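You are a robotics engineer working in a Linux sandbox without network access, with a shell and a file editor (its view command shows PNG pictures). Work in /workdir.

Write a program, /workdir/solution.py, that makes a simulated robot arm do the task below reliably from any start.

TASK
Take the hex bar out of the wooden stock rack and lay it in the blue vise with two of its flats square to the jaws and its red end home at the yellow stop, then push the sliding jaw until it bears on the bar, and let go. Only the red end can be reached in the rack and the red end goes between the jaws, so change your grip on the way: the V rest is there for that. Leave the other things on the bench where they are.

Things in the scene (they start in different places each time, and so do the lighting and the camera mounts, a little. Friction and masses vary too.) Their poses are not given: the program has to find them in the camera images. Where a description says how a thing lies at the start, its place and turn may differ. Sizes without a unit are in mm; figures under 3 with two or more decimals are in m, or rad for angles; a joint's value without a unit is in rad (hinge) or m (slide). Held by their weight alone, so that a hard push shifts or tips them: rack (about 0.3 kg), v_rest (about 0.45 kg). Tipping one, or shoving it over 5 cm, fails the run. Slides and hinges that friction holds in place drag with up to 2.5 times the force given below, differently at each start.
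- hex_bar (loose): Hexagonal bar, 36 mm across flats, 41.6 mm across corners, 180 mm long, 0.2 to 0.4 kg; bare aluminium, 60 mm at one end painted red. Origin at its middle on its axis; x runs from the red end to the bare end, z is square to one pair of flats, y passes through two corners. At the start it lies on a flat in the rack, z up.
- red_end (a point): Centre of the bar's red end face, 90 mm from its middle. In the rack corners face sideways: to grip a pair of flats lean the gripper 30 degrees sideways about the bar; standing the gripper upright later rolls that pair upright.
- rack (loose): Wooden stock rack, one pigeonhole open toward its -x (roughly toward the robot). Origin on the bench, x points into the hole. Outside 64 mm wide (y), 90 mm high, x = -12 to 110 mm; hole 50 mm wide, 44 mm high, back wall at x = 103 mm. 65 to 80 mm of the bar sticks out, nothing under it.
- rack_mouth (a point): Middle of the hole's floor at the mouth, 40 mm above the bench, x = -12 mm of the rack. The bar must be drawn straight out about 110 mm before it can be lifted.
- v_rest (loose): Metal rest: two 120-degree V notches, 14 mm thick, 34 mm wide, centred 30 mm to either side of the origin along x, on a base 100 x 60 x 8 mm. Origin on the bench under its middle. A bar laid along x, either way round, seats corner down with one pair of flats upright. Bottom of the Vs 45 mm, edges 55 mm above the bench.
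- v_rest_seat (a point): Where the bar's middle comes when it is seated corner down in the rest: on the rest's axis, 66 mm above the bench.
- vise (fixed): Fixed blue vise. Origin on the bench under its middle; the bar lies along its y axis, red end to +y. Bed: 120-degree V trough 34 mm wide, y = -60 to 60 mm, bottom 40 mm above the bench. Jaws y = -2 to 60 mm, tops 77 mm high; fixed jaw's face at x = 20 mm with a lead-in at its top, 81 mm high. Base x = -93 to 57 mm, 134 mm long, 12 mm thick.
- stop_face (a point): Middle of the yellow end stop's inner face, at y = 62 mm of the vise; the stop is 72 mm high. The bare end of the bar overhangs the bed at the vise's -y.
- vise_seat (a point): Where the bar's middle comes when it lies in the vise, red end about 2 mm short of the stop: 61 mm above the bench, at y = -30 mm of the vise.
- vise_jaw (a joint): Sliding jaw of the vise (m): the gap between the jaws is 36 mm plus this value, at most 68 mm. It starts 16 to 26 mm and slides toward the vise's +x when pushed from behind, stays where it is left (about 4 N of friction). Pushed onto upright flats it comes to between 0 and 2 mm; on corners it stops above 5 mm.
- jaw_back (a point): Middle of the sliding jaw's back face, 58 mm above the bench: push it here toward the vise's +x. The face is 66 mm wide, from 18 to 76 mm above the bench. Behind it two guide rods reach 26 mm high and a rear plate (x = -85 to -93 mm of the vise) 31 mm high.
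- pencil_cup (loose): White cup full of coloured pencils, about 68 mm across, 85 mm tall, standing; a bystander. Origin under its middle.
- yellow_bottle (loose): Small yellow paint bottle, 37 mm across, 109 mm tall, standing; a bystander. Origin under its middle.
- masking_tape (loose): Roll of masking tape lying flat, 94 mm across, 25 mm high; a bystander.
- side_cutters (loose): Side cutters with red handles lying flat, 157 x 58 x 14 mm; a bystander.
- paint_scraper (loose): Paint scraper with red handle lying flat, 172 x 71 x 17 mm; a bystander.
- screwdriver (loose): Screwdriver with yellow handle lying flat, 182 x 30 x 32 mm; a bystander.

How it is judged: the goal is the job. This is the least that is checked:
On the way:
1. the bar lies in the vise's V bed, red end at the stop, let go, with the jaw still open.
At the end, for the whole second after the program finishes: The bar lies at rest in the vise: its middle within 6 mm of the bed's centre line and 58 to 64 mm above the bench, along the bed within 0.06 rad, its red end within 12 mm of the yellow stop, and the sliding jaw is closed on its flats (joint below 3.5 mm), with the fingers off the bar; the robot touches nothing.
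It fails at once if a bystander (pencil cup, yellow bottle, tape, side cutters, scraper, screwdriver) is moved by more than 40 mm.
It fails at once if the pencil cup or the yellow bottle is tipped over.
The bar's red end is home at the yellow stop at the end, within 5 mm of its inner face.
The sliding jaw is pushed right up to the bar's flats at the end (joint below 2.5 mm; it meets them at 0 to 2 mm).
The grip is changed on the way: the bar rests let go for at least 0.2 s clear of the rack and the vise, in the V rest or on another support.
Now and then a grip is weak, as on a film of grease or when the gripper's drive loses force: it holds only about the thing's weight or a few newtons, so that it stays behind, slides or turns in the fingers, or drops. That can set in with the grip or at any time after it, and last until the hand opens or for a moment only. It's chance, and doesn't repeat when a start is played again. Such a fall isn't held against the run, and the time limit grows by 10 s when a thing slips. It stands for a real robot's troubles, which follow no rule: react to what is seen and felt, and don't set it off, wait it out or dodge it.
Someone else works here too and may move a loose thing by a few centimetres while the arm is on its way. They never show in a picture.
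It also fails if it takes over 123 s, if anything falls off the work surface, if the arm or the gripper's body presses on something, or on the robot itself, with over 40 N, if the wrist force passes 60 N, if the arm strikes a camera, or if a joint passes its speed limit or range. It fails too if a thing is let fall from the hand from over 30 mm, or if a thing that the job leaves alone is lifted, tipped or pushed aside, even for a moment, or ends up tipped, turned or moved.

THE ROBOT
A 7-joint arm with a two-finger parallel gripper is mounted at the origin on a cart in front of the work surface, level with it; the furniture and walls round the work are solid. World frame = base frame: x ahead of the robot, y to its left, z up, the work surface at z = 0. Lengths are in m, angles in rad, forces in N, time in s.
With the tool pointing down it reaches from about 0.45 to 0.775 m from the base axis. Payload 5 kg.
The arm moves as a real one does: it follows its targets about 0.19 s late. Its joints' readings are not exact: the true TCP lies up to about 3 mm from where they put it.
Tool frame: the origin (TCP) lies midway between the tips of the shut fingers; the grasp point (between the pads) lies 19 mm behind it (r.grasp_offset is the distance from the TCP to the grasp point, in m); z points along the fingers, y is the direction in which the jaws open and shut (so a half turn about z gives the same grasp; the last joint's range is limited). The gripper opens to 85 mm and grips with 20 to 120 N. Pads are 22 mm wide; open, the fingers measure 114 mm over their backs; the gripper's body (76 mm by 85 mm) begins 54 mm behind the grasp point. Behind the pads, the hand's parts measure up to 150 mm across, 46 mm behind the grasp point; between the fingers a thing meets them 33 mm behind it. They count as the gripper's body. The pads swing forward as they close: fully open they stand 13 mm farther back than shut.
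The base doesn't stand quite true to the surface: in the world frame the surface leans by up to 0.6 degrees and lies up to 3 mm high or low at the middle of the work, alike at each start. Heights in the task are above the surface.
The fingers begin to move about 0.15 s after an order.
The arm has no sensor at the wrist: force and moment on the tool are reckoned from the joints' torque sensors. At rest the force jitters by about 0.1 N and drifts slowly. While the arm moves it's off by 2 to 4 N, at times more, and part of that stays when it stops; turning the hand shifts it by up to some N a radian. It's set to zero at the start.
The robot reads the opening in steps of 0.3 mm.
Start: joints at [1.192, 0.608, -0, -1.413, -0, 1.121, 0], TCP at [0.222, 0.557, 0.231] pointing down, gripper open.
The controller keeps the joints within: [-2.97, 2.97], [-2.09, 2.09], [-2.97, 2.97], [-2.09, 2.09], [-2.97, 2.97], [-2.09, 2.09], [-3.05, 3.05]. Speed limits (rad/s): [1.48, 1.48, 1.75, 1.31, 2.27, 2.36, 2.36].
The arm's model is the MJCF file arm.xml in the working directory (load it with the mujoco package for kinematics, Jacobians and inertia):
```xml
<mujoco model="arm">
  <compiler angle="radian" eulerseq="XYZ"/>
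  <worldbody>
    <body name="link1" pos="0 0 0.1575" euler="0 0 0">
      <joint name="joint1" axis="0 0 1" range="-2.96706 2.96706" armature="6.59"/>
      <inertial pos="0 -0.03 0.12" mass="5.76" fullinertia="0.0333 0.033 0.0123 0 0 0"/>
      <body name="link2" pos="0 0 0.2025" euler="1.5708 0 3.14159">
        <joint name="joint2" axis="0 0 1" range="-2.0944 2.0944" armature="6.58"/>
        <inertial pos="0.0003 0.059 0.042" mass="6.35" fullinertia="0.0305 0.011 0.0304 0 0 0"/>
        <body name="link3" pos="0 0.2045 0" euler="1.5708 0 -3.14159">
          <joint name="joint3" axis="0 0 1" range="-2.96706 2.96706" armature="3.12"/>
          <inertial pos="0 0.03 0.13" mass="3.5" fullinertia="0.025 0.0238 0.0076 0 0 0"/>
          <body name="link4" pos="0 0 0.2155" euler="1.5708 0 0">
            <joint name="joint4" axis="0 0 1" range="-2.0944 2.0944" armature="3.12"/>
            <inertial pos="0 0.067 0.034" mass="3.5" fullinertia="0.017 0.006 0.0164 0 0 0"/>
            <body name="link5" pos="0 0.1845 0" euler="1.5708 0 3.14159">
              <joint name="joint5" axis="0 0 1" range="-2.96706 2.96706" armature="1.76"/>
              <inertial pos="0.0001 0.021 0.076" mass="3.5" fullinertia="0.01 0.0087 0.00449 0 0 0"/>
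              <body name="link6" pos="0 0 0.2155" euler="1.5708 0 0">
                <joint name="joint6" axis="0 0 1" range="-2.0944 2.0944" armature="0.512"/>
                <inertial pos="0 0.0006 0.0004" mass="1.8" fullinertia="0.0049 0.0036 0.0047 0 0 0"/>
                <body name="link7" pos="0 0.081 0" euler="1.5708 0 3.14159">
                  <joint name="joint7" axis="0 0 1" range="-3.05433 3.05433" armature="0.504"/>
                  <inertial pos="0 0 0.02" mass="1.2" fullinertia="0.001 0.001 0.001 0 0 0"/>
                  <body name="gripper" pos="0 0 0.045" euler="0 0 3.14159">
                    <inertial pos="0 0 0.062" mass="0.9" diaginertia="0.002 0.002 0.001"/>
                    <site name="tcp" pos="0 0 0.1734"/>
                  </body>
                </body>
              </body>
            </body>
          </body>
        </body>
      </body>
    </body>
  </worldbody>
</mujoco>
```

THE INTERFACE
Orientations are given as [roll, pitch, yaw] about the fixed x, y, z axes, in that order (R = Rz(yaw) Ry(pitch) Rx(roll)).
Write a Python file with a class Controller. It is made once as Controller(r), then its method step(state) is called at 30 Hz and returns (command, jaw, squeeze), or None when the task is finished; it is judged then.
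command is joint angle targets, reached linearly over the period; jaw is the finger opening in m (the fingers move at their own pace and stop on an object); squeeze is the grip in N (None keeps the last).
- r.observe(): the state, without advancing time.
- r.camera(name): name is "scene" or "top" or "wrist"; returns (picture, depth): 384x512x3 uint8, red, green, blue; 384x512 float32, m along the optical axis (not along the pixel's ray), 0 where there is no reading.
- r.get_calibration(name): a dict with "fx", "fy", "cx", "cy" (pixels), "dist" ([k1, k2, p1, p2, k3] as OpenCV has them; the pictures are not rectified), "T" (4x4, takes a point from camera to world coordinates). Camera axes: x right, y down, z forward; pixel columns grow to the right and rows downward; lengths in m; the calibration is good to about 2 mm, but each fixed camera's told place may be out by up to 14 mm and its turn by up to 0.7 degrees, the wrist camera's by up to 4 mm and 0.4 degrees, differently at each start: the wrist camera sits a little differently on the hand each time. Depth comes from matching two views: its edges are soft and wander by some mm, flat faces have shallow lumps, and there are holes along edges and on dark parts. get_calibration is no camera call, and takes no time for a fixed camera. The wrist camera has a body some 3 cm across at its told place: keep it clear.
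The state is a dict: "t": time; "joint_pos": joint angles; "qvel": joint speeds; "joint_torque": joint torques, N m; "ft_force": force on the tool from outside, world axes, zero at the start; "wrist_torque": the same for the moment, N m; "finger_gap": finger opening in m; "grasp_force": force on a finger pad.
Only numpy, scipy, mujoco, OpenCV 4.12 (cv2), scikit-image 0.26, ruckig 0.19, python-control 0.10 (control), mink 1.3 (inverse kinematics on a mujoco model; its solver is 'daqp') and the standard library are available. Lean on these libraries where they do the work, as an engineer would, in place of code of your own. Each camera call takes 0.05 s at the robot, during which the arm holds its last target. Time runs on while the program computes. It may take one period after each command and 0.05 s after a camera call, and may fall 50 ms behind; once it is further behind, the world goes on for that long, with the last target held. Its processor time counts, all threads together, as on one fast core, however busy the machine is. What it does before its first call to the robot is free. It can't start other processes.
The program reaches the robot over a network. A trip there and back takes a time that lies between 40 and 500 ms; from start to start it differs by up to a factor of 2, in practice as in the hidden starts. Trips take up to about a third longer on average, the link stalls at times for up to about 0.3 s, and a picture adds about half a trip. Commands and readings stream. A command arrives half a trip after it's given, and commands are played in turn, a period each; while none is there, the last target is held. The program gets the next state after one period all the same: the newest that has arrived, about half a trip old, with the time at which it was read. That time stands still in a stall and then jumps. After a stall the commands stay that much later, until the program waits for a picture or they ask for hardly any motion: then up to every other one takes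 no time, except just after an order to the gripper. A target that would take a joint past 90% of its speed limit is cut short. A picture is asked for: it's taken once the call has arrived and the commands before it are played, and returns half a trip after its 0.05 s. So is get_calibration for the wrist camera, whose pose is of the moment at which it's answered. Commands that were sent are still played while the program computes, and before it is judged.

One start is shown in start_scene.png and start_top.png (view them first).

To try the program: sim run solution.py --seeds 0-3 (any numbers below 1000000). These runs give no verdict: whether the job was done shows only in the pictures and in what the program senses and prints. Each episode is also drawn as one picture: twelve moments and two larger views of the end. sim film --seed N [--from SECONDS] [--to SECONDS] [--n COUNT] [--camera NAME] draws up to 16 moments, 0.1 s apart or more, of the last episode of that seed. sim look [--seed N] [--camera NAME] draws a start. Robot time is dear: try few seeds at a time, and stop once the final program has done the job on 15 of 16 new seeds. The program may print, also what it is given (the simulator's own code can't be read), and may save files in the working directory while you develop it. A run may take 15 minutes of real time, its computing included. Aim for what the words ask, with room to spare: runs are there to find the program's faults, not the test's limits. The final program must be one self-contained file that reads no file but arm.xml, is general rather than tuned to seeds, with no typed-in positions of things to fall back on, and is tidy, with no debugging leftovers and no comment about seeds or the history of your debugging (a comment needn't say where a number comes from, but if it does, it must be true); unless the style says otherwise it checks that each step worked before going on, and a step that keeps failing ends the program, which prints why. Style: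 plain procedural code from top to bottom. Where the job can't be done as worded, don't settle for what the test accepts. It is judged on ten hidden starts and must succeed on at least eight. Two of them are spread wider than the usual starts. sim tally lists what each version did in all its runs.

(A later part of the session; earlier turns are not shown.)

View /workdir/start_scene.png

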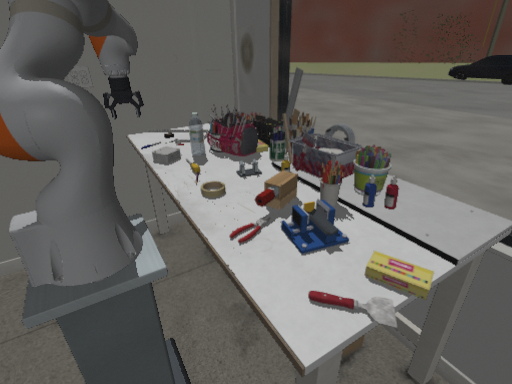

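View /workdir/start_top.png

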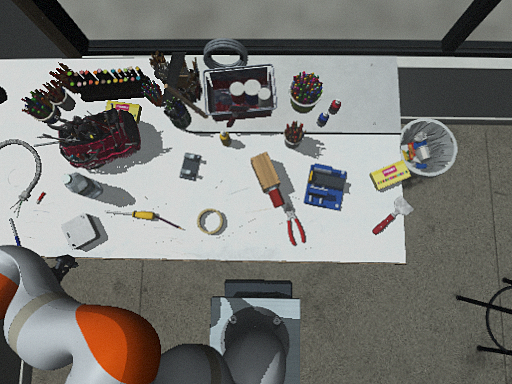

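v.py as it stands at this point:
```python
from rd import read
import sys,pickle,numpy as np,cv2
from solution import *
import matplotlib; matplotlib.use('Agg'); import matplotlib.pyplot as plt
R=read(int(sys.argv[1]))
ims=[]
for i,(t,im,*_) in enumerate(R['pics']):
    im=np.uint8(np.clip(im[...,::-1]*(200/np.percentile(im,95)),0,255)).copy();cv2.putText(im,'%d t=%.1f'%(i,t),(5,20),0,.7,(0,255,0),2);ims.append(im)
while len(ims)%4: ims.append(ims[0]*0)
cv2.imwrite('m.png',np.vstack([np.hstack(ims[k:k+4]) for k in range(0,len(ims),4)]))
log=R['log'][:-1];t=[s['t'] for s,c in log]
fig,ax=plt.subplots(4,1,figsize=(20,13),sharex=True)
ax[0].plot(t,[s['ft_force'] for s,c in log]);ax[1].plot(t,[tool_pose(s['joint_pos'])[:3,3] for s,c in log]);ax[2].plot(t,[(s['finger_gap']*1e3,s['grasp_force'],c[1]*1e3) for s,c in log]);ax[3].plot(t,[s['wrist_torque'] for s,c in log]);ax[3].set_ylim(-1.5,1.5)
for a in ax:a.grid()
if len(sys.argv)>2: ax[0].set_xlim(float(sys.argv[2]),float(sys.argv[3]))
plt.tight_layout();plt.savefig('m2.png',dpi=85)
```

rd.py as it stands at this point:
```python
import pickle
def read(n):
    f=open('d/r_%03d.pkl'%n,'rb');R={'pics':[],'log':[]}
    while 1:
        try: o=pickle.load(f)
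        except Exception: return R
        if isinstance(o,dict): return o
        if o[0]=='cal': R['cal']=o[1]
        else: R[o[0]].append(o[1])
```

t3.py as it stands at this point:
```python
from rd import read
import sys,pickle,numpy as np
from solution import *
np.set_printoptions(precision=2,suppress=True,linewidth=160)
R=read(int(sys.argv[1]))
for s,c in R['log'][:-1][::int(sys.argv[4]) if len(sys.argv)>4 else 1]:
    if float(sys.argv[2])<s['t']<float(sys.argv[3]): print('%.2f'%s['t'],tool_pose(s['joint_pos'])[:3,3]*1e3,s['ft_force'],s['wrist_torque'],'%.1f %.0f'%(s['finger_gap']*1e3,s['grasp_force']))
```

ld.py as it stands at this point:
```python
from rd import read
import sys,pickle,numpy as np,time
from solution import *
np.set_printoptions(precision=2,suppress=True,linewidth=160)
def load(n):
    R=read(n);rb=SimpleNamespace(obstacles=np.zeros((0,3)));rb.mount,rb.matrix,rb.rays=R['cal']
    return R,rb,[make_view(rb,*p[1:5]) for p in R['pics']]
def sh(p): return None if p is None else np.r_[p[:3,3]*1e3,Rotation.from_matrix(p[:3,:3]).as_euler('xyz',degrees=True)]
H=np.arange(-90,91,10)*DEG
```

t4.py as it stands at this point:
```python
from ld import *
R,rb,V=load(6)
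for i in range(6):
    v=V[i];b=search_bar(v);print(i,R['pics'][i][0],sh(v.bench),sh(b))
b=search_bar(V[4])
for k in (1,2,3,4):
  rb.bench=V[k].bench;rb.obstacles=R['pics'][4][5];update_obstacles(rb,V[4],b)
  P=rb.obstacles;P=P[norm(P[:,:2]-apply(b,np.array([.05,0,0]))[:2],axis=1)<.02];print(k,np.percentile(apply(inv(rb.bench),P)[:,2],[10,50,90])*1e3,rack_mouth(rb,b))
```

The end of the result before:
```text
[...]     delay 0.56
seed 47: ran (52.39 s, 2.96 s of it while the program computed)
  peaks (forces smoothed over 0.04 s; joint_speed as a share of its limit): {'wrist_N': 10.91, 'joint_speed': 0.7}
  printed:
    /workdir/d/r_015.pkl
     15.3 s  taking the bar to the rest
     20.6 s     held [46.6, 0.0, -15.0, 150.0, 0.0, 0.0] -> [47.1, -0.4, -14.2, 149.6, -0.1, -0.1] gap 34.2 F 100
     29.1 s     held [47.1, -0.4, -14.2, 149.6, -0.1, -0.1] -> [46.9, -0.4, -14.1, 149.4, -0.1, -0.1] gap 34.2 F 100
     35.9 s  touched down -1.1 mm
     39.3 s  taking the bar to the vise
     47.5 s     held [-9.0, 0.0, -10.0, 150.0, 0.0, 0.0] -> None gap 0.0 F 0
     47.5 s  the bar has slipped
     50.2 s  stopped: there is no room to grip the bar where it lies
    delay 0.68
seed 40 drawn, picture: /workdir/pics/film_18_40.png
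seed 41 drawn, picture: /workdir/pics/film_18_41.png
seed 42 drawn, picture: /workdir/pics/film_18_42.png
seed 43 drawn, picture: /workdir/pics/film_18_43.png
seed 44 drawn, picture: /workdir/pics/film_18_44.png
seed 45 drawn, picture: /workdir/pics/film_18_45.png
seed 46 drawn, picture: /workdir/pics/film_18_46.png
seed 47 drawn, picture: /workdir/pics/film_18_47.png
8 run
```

```bash
cd /workdir; wc -l solution.py; grep -o '^def [a-z_]*' solution.py | sort | uniq -d; python v.py 15; cp m.png a.png; cp m2.png a2.png; python - <<'E'
from rd import read
import cv2,numpy as np
ims=[]
for n,idx in((10,range(1,9)),(11,range(2,6)),(13,range(2,6))):
  R=read(n)
  for i in idx:
    t,im=R['pics'][i][:2];im=np.uint8(np.clip(im[...,::-1]*(200/np.percentile(im,95)),0,255)).copy();cv2.putText(im,'%d: %d t=%.1f'%(n,i,t),(5,20),0,.7,(0,255,0),2);ims.append(im)
cv2.imwrite('m.png',np.vstack([np.hstack(ims[k:k+4]) for k in range(0,len(ims),4)]))
E
python t3.py 13 13.8 16.5 3
```

View /workdir/m.png

View /workdir/a.png

View /workdir/a2.png

```text
1173 solution.py
13.82 [ 528.01 -279.15   43.74] [-2.35 -2.44  0.24] [-0.07 -0.52  0.23] 62.1 0
13.92 [ 527.78 -278.43   42.51] [-0.86 -3.27  0.17] [-0.04 -0.29 -0.02] 62.1 0
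14.02 [ 527.69 -278.25   42.07] [-0.33 -2.72  0.38] [-0.09 -0.24 -0.06] 60.7 0
14.12 [ 527.66 -278.15   41.9 ] [-0.96 -2.78  0.19] [-0.12 -0.31  0.02] 46.2 0
14.22 [ 527.69 -278.01   42.17] [-1.07 -3.67  9.94] [ 0.72 -0.11  0.02] 35.5 93
14.32 [ 527.73 -278.07   42.19] [-1.66 -3.11  9.28] [ 0.72 -0.05  0.12] 35.5 93
14.42 [ 527.75 -278.09   42.22] [-1.7  -3.18  9.46] [ 0.73 -0.06  0.12] 35.5 93
14.52 [ 527.78 -278.09   42.21] [-1.83 -3.15  9.41] [ 0.74 -0.07  0.13] 35.5 93
14.62 [ 527.82 -278.07   42.26] [-1.69 -3.25  9.36] [ 0.75 -0.07  0.12] 35.5 93
14.72 [ 527.74 -278.12   42.25] [-1.57 -3.23  9.21] [ 0.71 -0.1   0.11] 35.5 93
14.82 [ 527.79 -278.09   42.61] [-0.66 -2.82  0.42] [-0.18 -0.4   0.03] 35.5 94
14.92 [ 527.58 -278.11   43.77] [-0.41 -2.83 -4.08] [-0.66 -0.12 -0.06] 35.5 94
15.02 [ 527.63 -278.13   44.92] [-0.58 -2.33 -4.38] [-0.79 -0.14  0.01] 35.5 94
15.12 [ 527.6  -278.11   45.39] [-0.63 -2.31 -3.88] [-0.72 -0.15 -0.02] 35.5 94
15.21 [ 527.59 -278.11   45.55] [-0.98 -2.11 -4.23] [-0.79 -0.2   0.05] 35.5 94
15.32 [ 527.61 -278.13   45.62] [-0.75 -2.11 -4.13] [-0.76 -0.18  0.02] 35.5 94
15.42 [ 527.5  -278.17   45.65] [-0.4  -2.32 -3.86] [-0.71 -0.17 -0.02] 35.5 94
15.52 [ 526.19 -278.42   45.63] [ 0.31 -2.28 -3.93] [-0.64 -0.19 -0.08] 35.5 94
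15.62 [ 521.52 -279.97   45.64] [ 2.37 -2.11 -3.86] [-0.7   0.09 -0.36] 35.5 94
15.72 [ 514.06 -282.32   45.69] [ 1.56 -2.76 -3.98] [-0.62  0.08 -0.32] 35.5 94
15.82 [ 505.26 -285.13   45.66] [-0.52 -1.94 -3.23] [-0.66 -0.2   0.02] 35.5 94
15.92 [ 496.03 -288.05   45.69] [ 1.11 -2.51 -3.31] [-0.6   0.04 -0.26] 35.5 94
16.02 [ 486.59 -290.94   45.67] [ 1.41 -1.99 -4.19] [-0.8  0.1 -0.3] 35.5 94
16.11 [ 477.92 -293.7    45.66] [ 1.95 -3.35 -4.01] [-0.79  0.07 -0.44] 35.5 94
16.21 [ 468.74 -296.53   45.69] [ 0.94 -2.82 -3.48] [-0.79  0.01 -0.34] 35.5 94
16.31 [ 461.97 -298.67   45.68] [-0.07 -2.67 -3.72] [-0.89 -0.04 -0.22] 35.5 94
16.42 [ 458.63 -299.62   45.74] [ 0.47 -3.17 -3.6 ] [-0.78 -0.06 -0.27] 35.5 94
```

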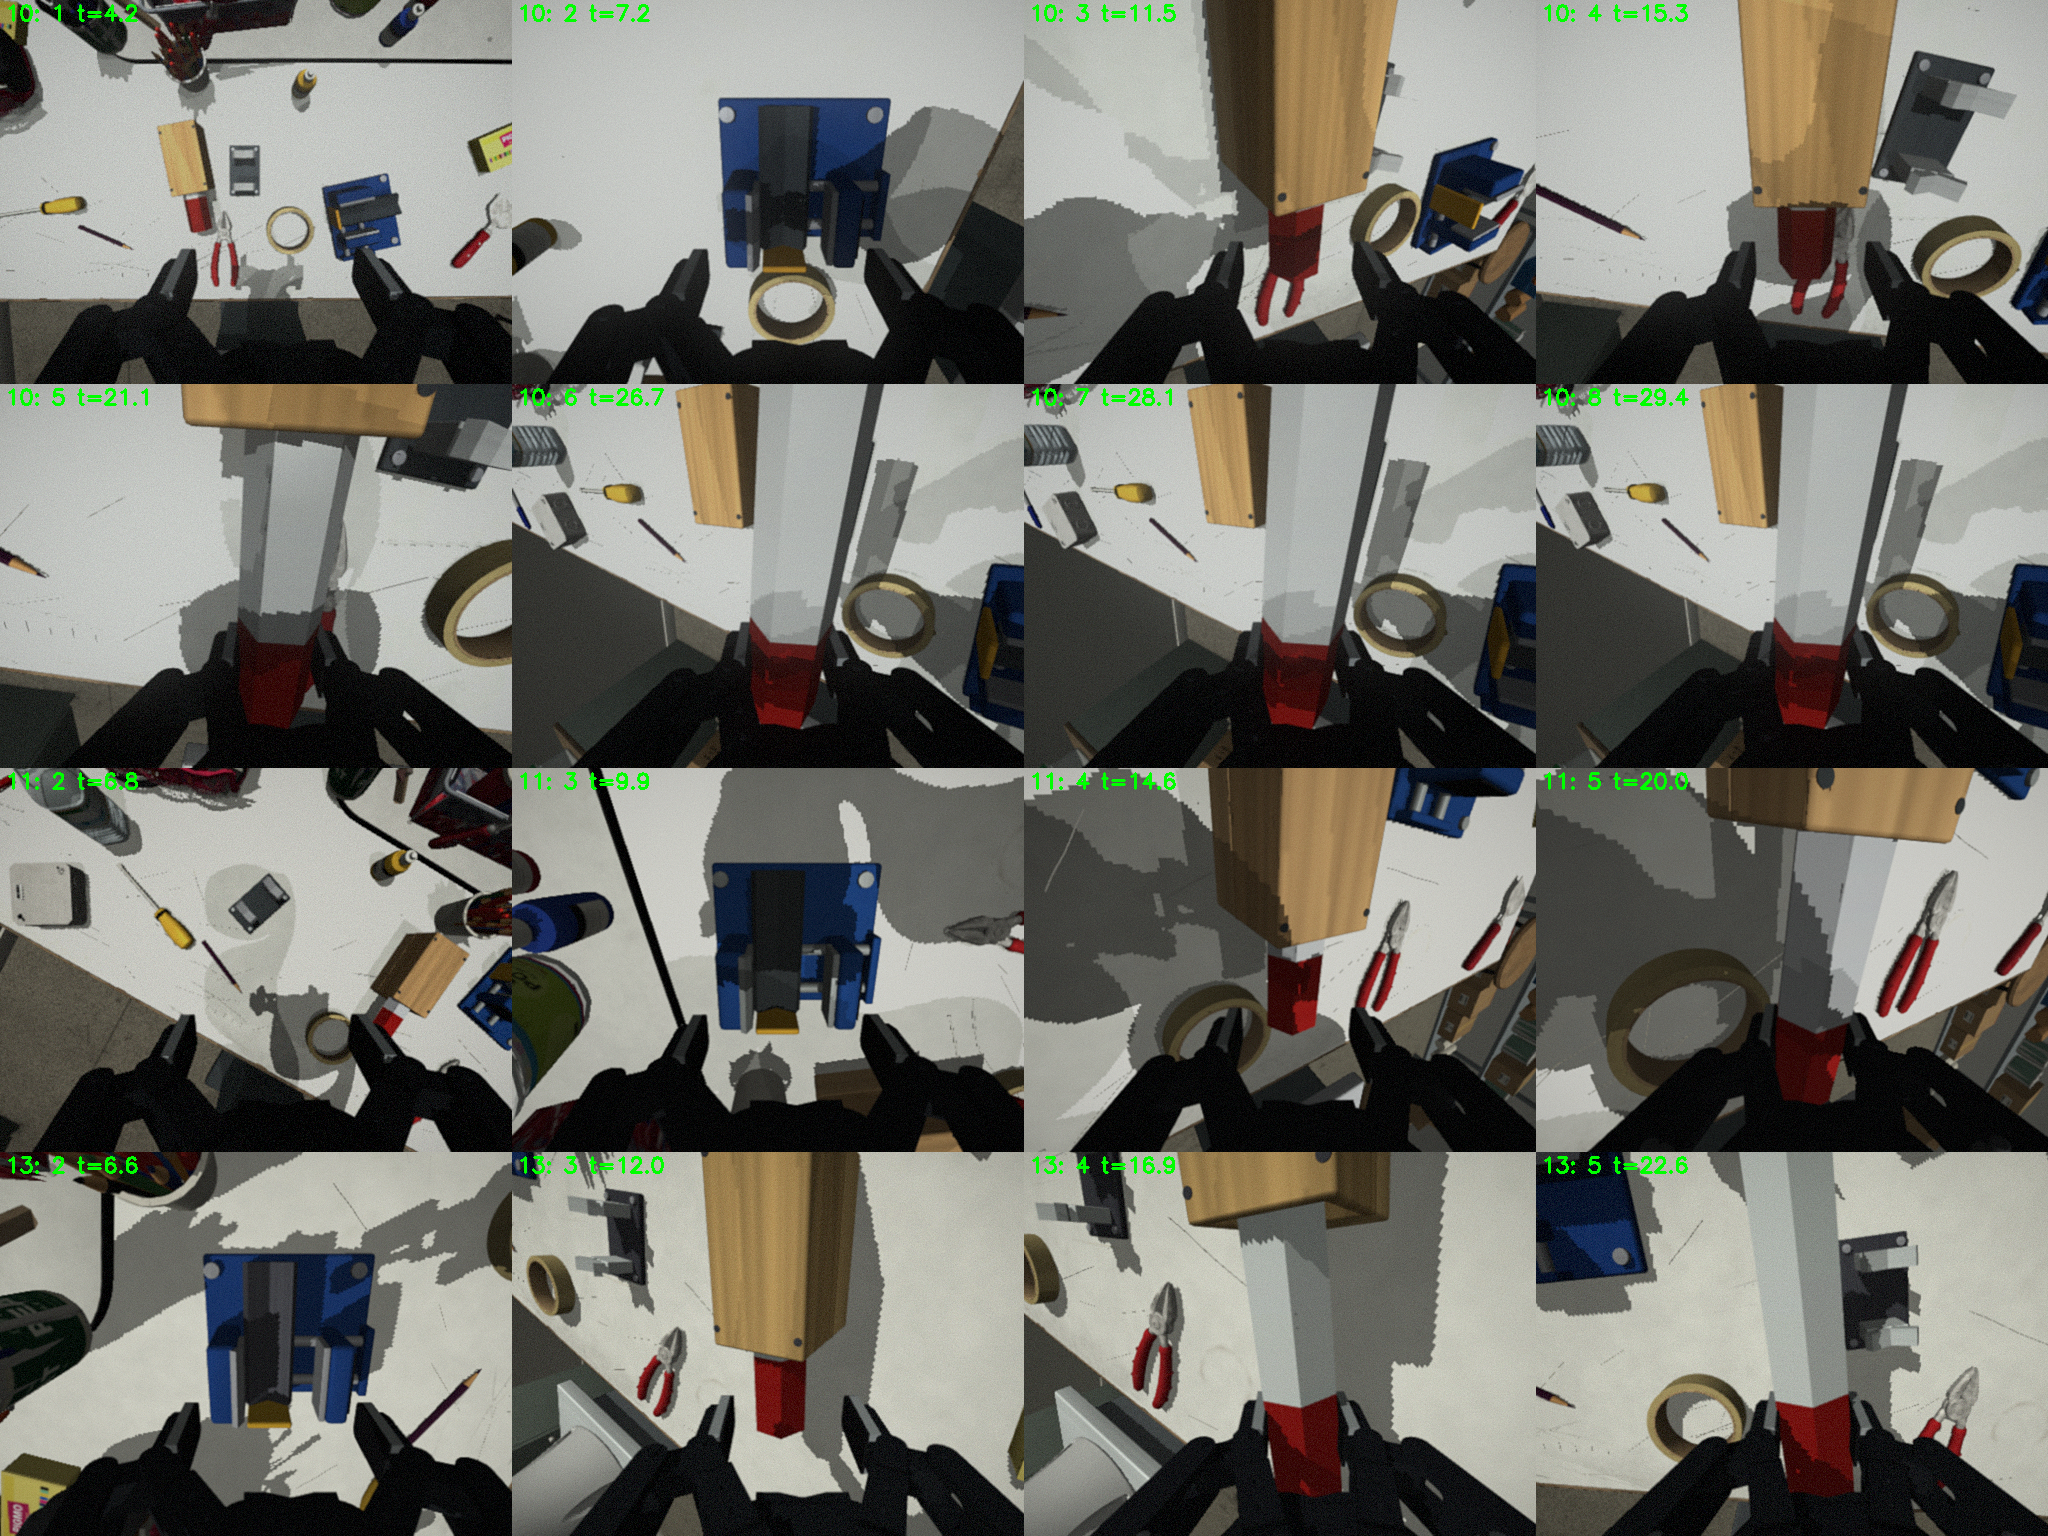

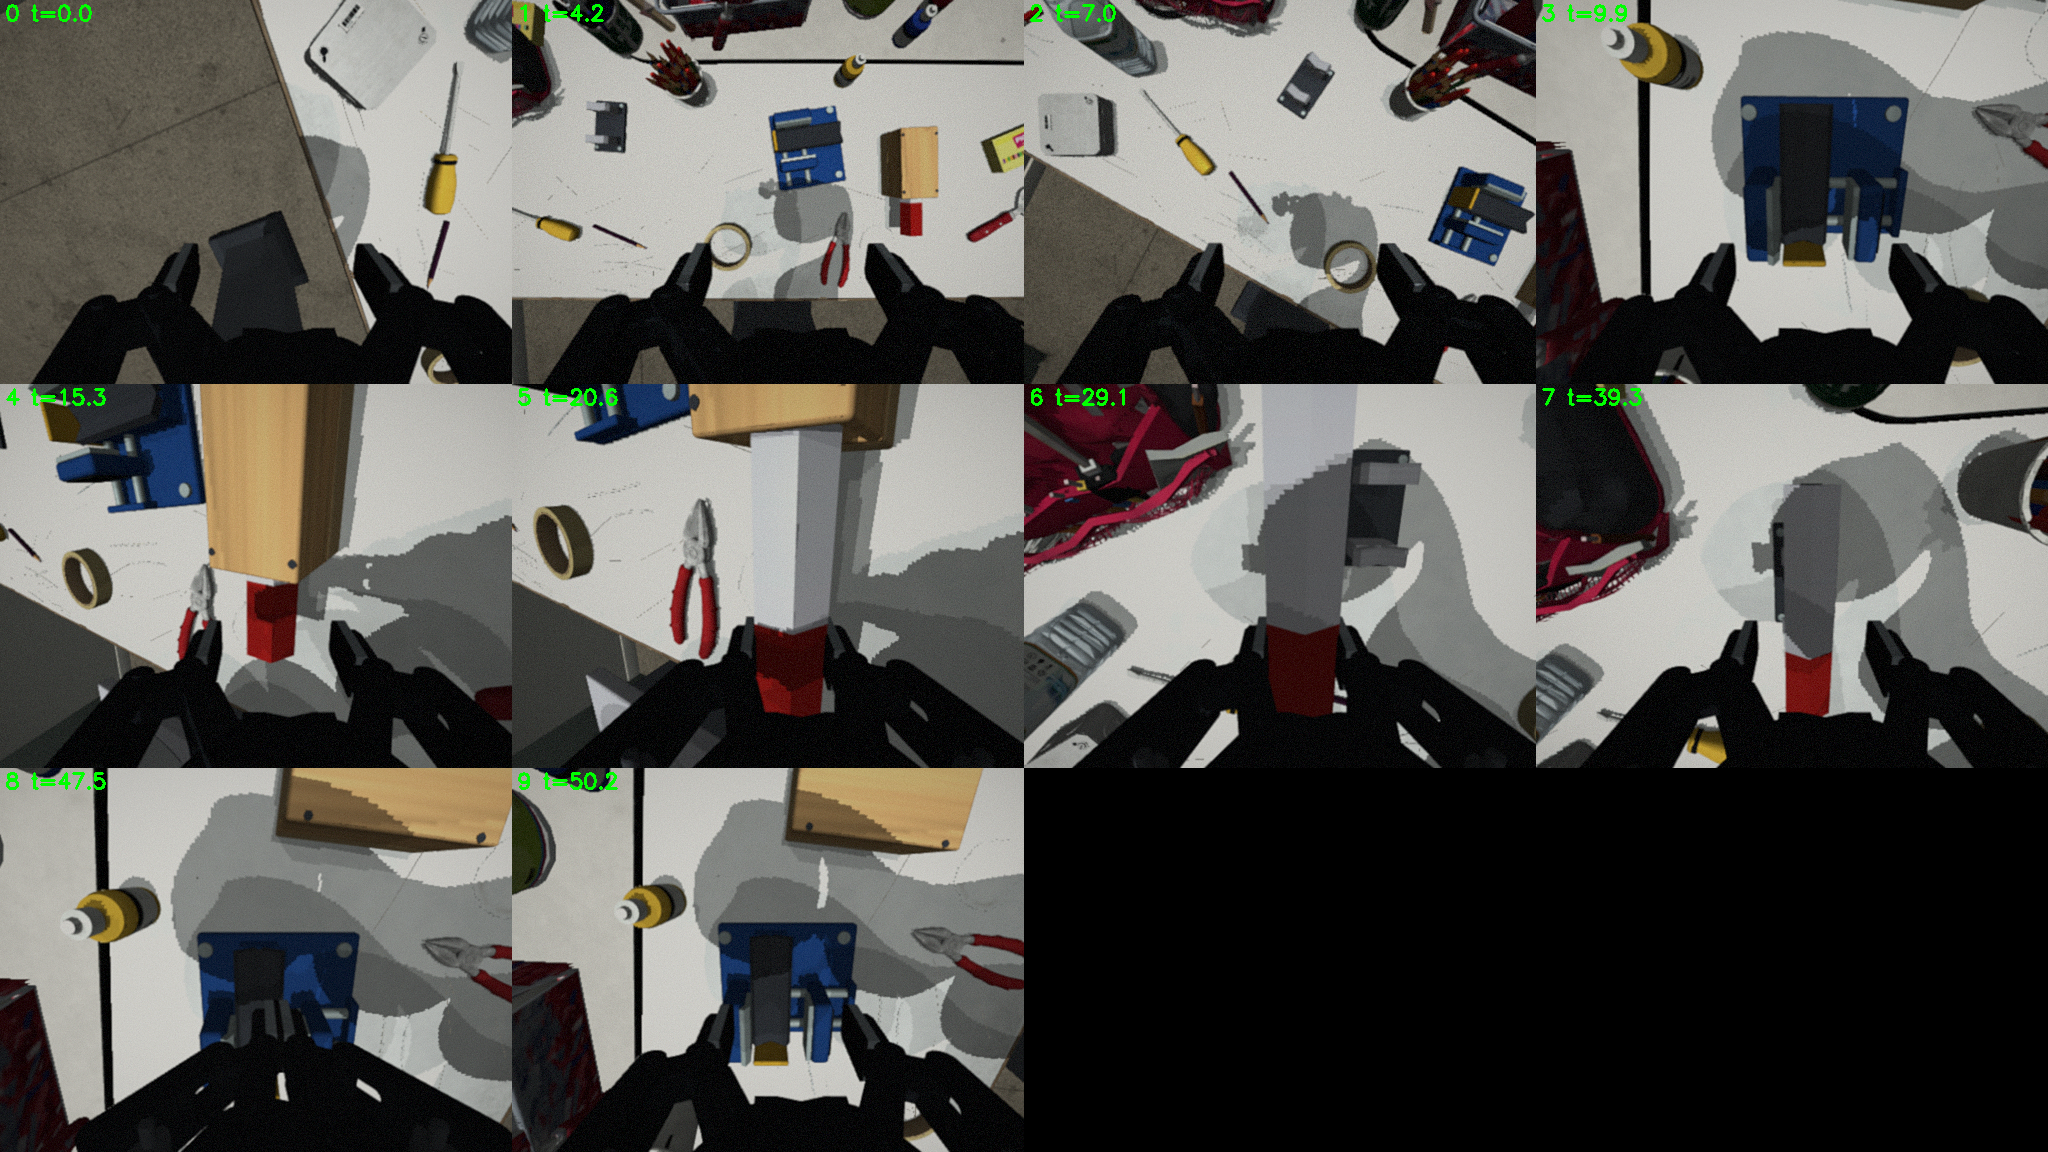

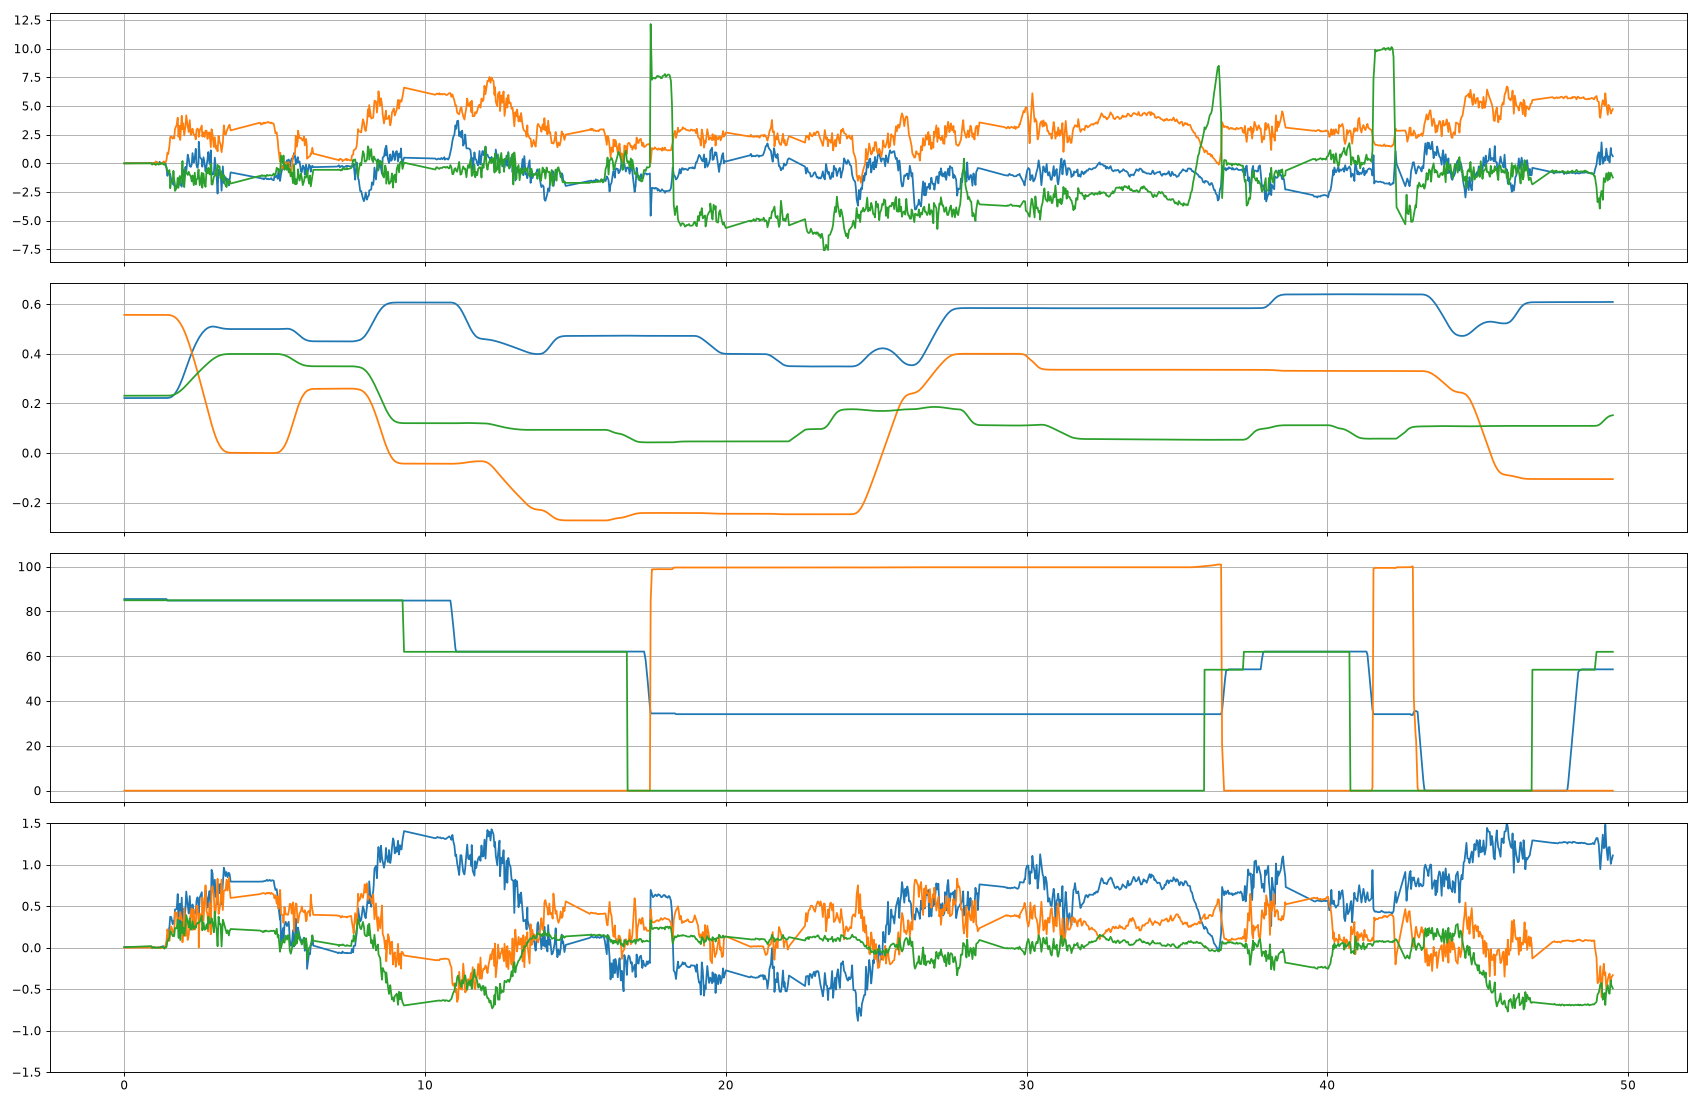

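```bash
cd /workdir; cat > t4.py <<'E'
from ld import *
for n,idx in((13,(1,3,4)),(11,(1,4,5)),(10,(1,3,4,5))):
  R,rb,V=load(n)
  rack=search_on_bench(V[1],RACK,H);print(n,sh(rack));b=rack@shift(*RACK_SEAT)
  for i in idx:
    b2,sc=fit_bar(V[i],b);print(i,sh(b2),sc,'search',sh(search_bar(V[i])),'tool',sh(V[i].tool)[3:])
    if b2 is not None:b=b2
R,rb,V=load(15);b=search_bar(V[7]);print(sh(b),sh(search_bar(V[9])),fit_bar(V[9],b))
R,rb,V=load(13);b=search_bar(V[3]);P=apply(inv(b),V[3].points)*1e3;P=P[(abs(P[:,0])<100)&(norm(P[:,1:],axis=1)<45)]
import matplotlib; matplotlib.use('Agg'); import matplotlib.pyplot as plt
fig,ax=plt.subplots(1,2,figsize=(18,9));ax[0].scatter(P[:,1],P[:,2],c=P[:,0],s=3,cmap='turbo');ax[1].scatter(P[:,0],P[:,1],c=distance(PRISM,P/1e3)*1e3,vmin=-3,vmax=3,s=3,cmap='turbo');plt.savefig('m.png')
E
python t4.py
```

View /workdir/m.png

View /workdir/pics/film_18_47.png

```text
13 [ 561.11 -272.14   -2.64    0.2     0.24   23.16]
1 [ 573.45 -269.22   55.02    0.09    0.54   23.02] 616 search [ 573.61 -269.15   55.02    0.09    0.54   23.02] tool [-180.  -15.   -0.]
3 [ 575.14 -271.3    54.29    0.25    0.54   17.19] 3411 search [ 572.12 -263.98   54.62    0.7     0.26   24.11] tool [-149.91    0.54   23.02]
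4 [ 515.8  -280.86   58.15   -0.39   -0.46   24.14] 15863 search [ 502.24 -286.97   58.02   -0.11   -0.37   24.15] tool [-149.75    0.54   17.19]
11 [519.43  34.96   0.15   0.39   0.46  -3.53]
1 [522.87  30.25  57.75   1.57   0.58  -3.23] 769 search [522.65  30.31  57.78   1.51   0.54  -3.16] tool [-180.  -15.   -0.]
4 [524.12  30.5   56.47   0.57   0.68  -3.  ] 3985 search [523.99  30.51  56.5    0.58   0.64  -3.  ] tool [149.06   9.1   -6.24]
5 [463.93  27.54  59.61   0.32  -0.61  -2.92] 19247 search [458.91  27.81  59.55   0.15  -0.56  -2.89] tool [149.5   9.9  -1.7]
10 [518.39 128.63  -2.31   0.21   0.05   9.22]
1 [529.05 128.81  56.3    1.46  -0.67  11.58] 541 search [529.08 128.87  56.31   1.46  -0.68  11.67] tool [-180.  -15.   -0.]
3 [529.39 129.59  57.14   0.78   0.25  10.85] 2091 search [529.3  129.62  57.16   0.85   0.23  10.89] tool [151.15   8.11   6.78]
4 [529.27 130.22  57.28   0.89   0.    10.91] 2738 search [529.18 130.2   57.28   0.89   0.    10.9 ] tool [-179.21   10.25   10.98]
5 [471.18 115.26  59.71  -0.79   0.85   7.2 ] 18480 search [456.13 113.28  60.01  -0.67   1.05   7.24] tool [-179.1    10.     11.06]
[631.16 331.69  67.74  29.92   0.45  -4.28] [823.22  31.53  78.44  43.28 -68.03 -96.4 ] (None, 0)
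```

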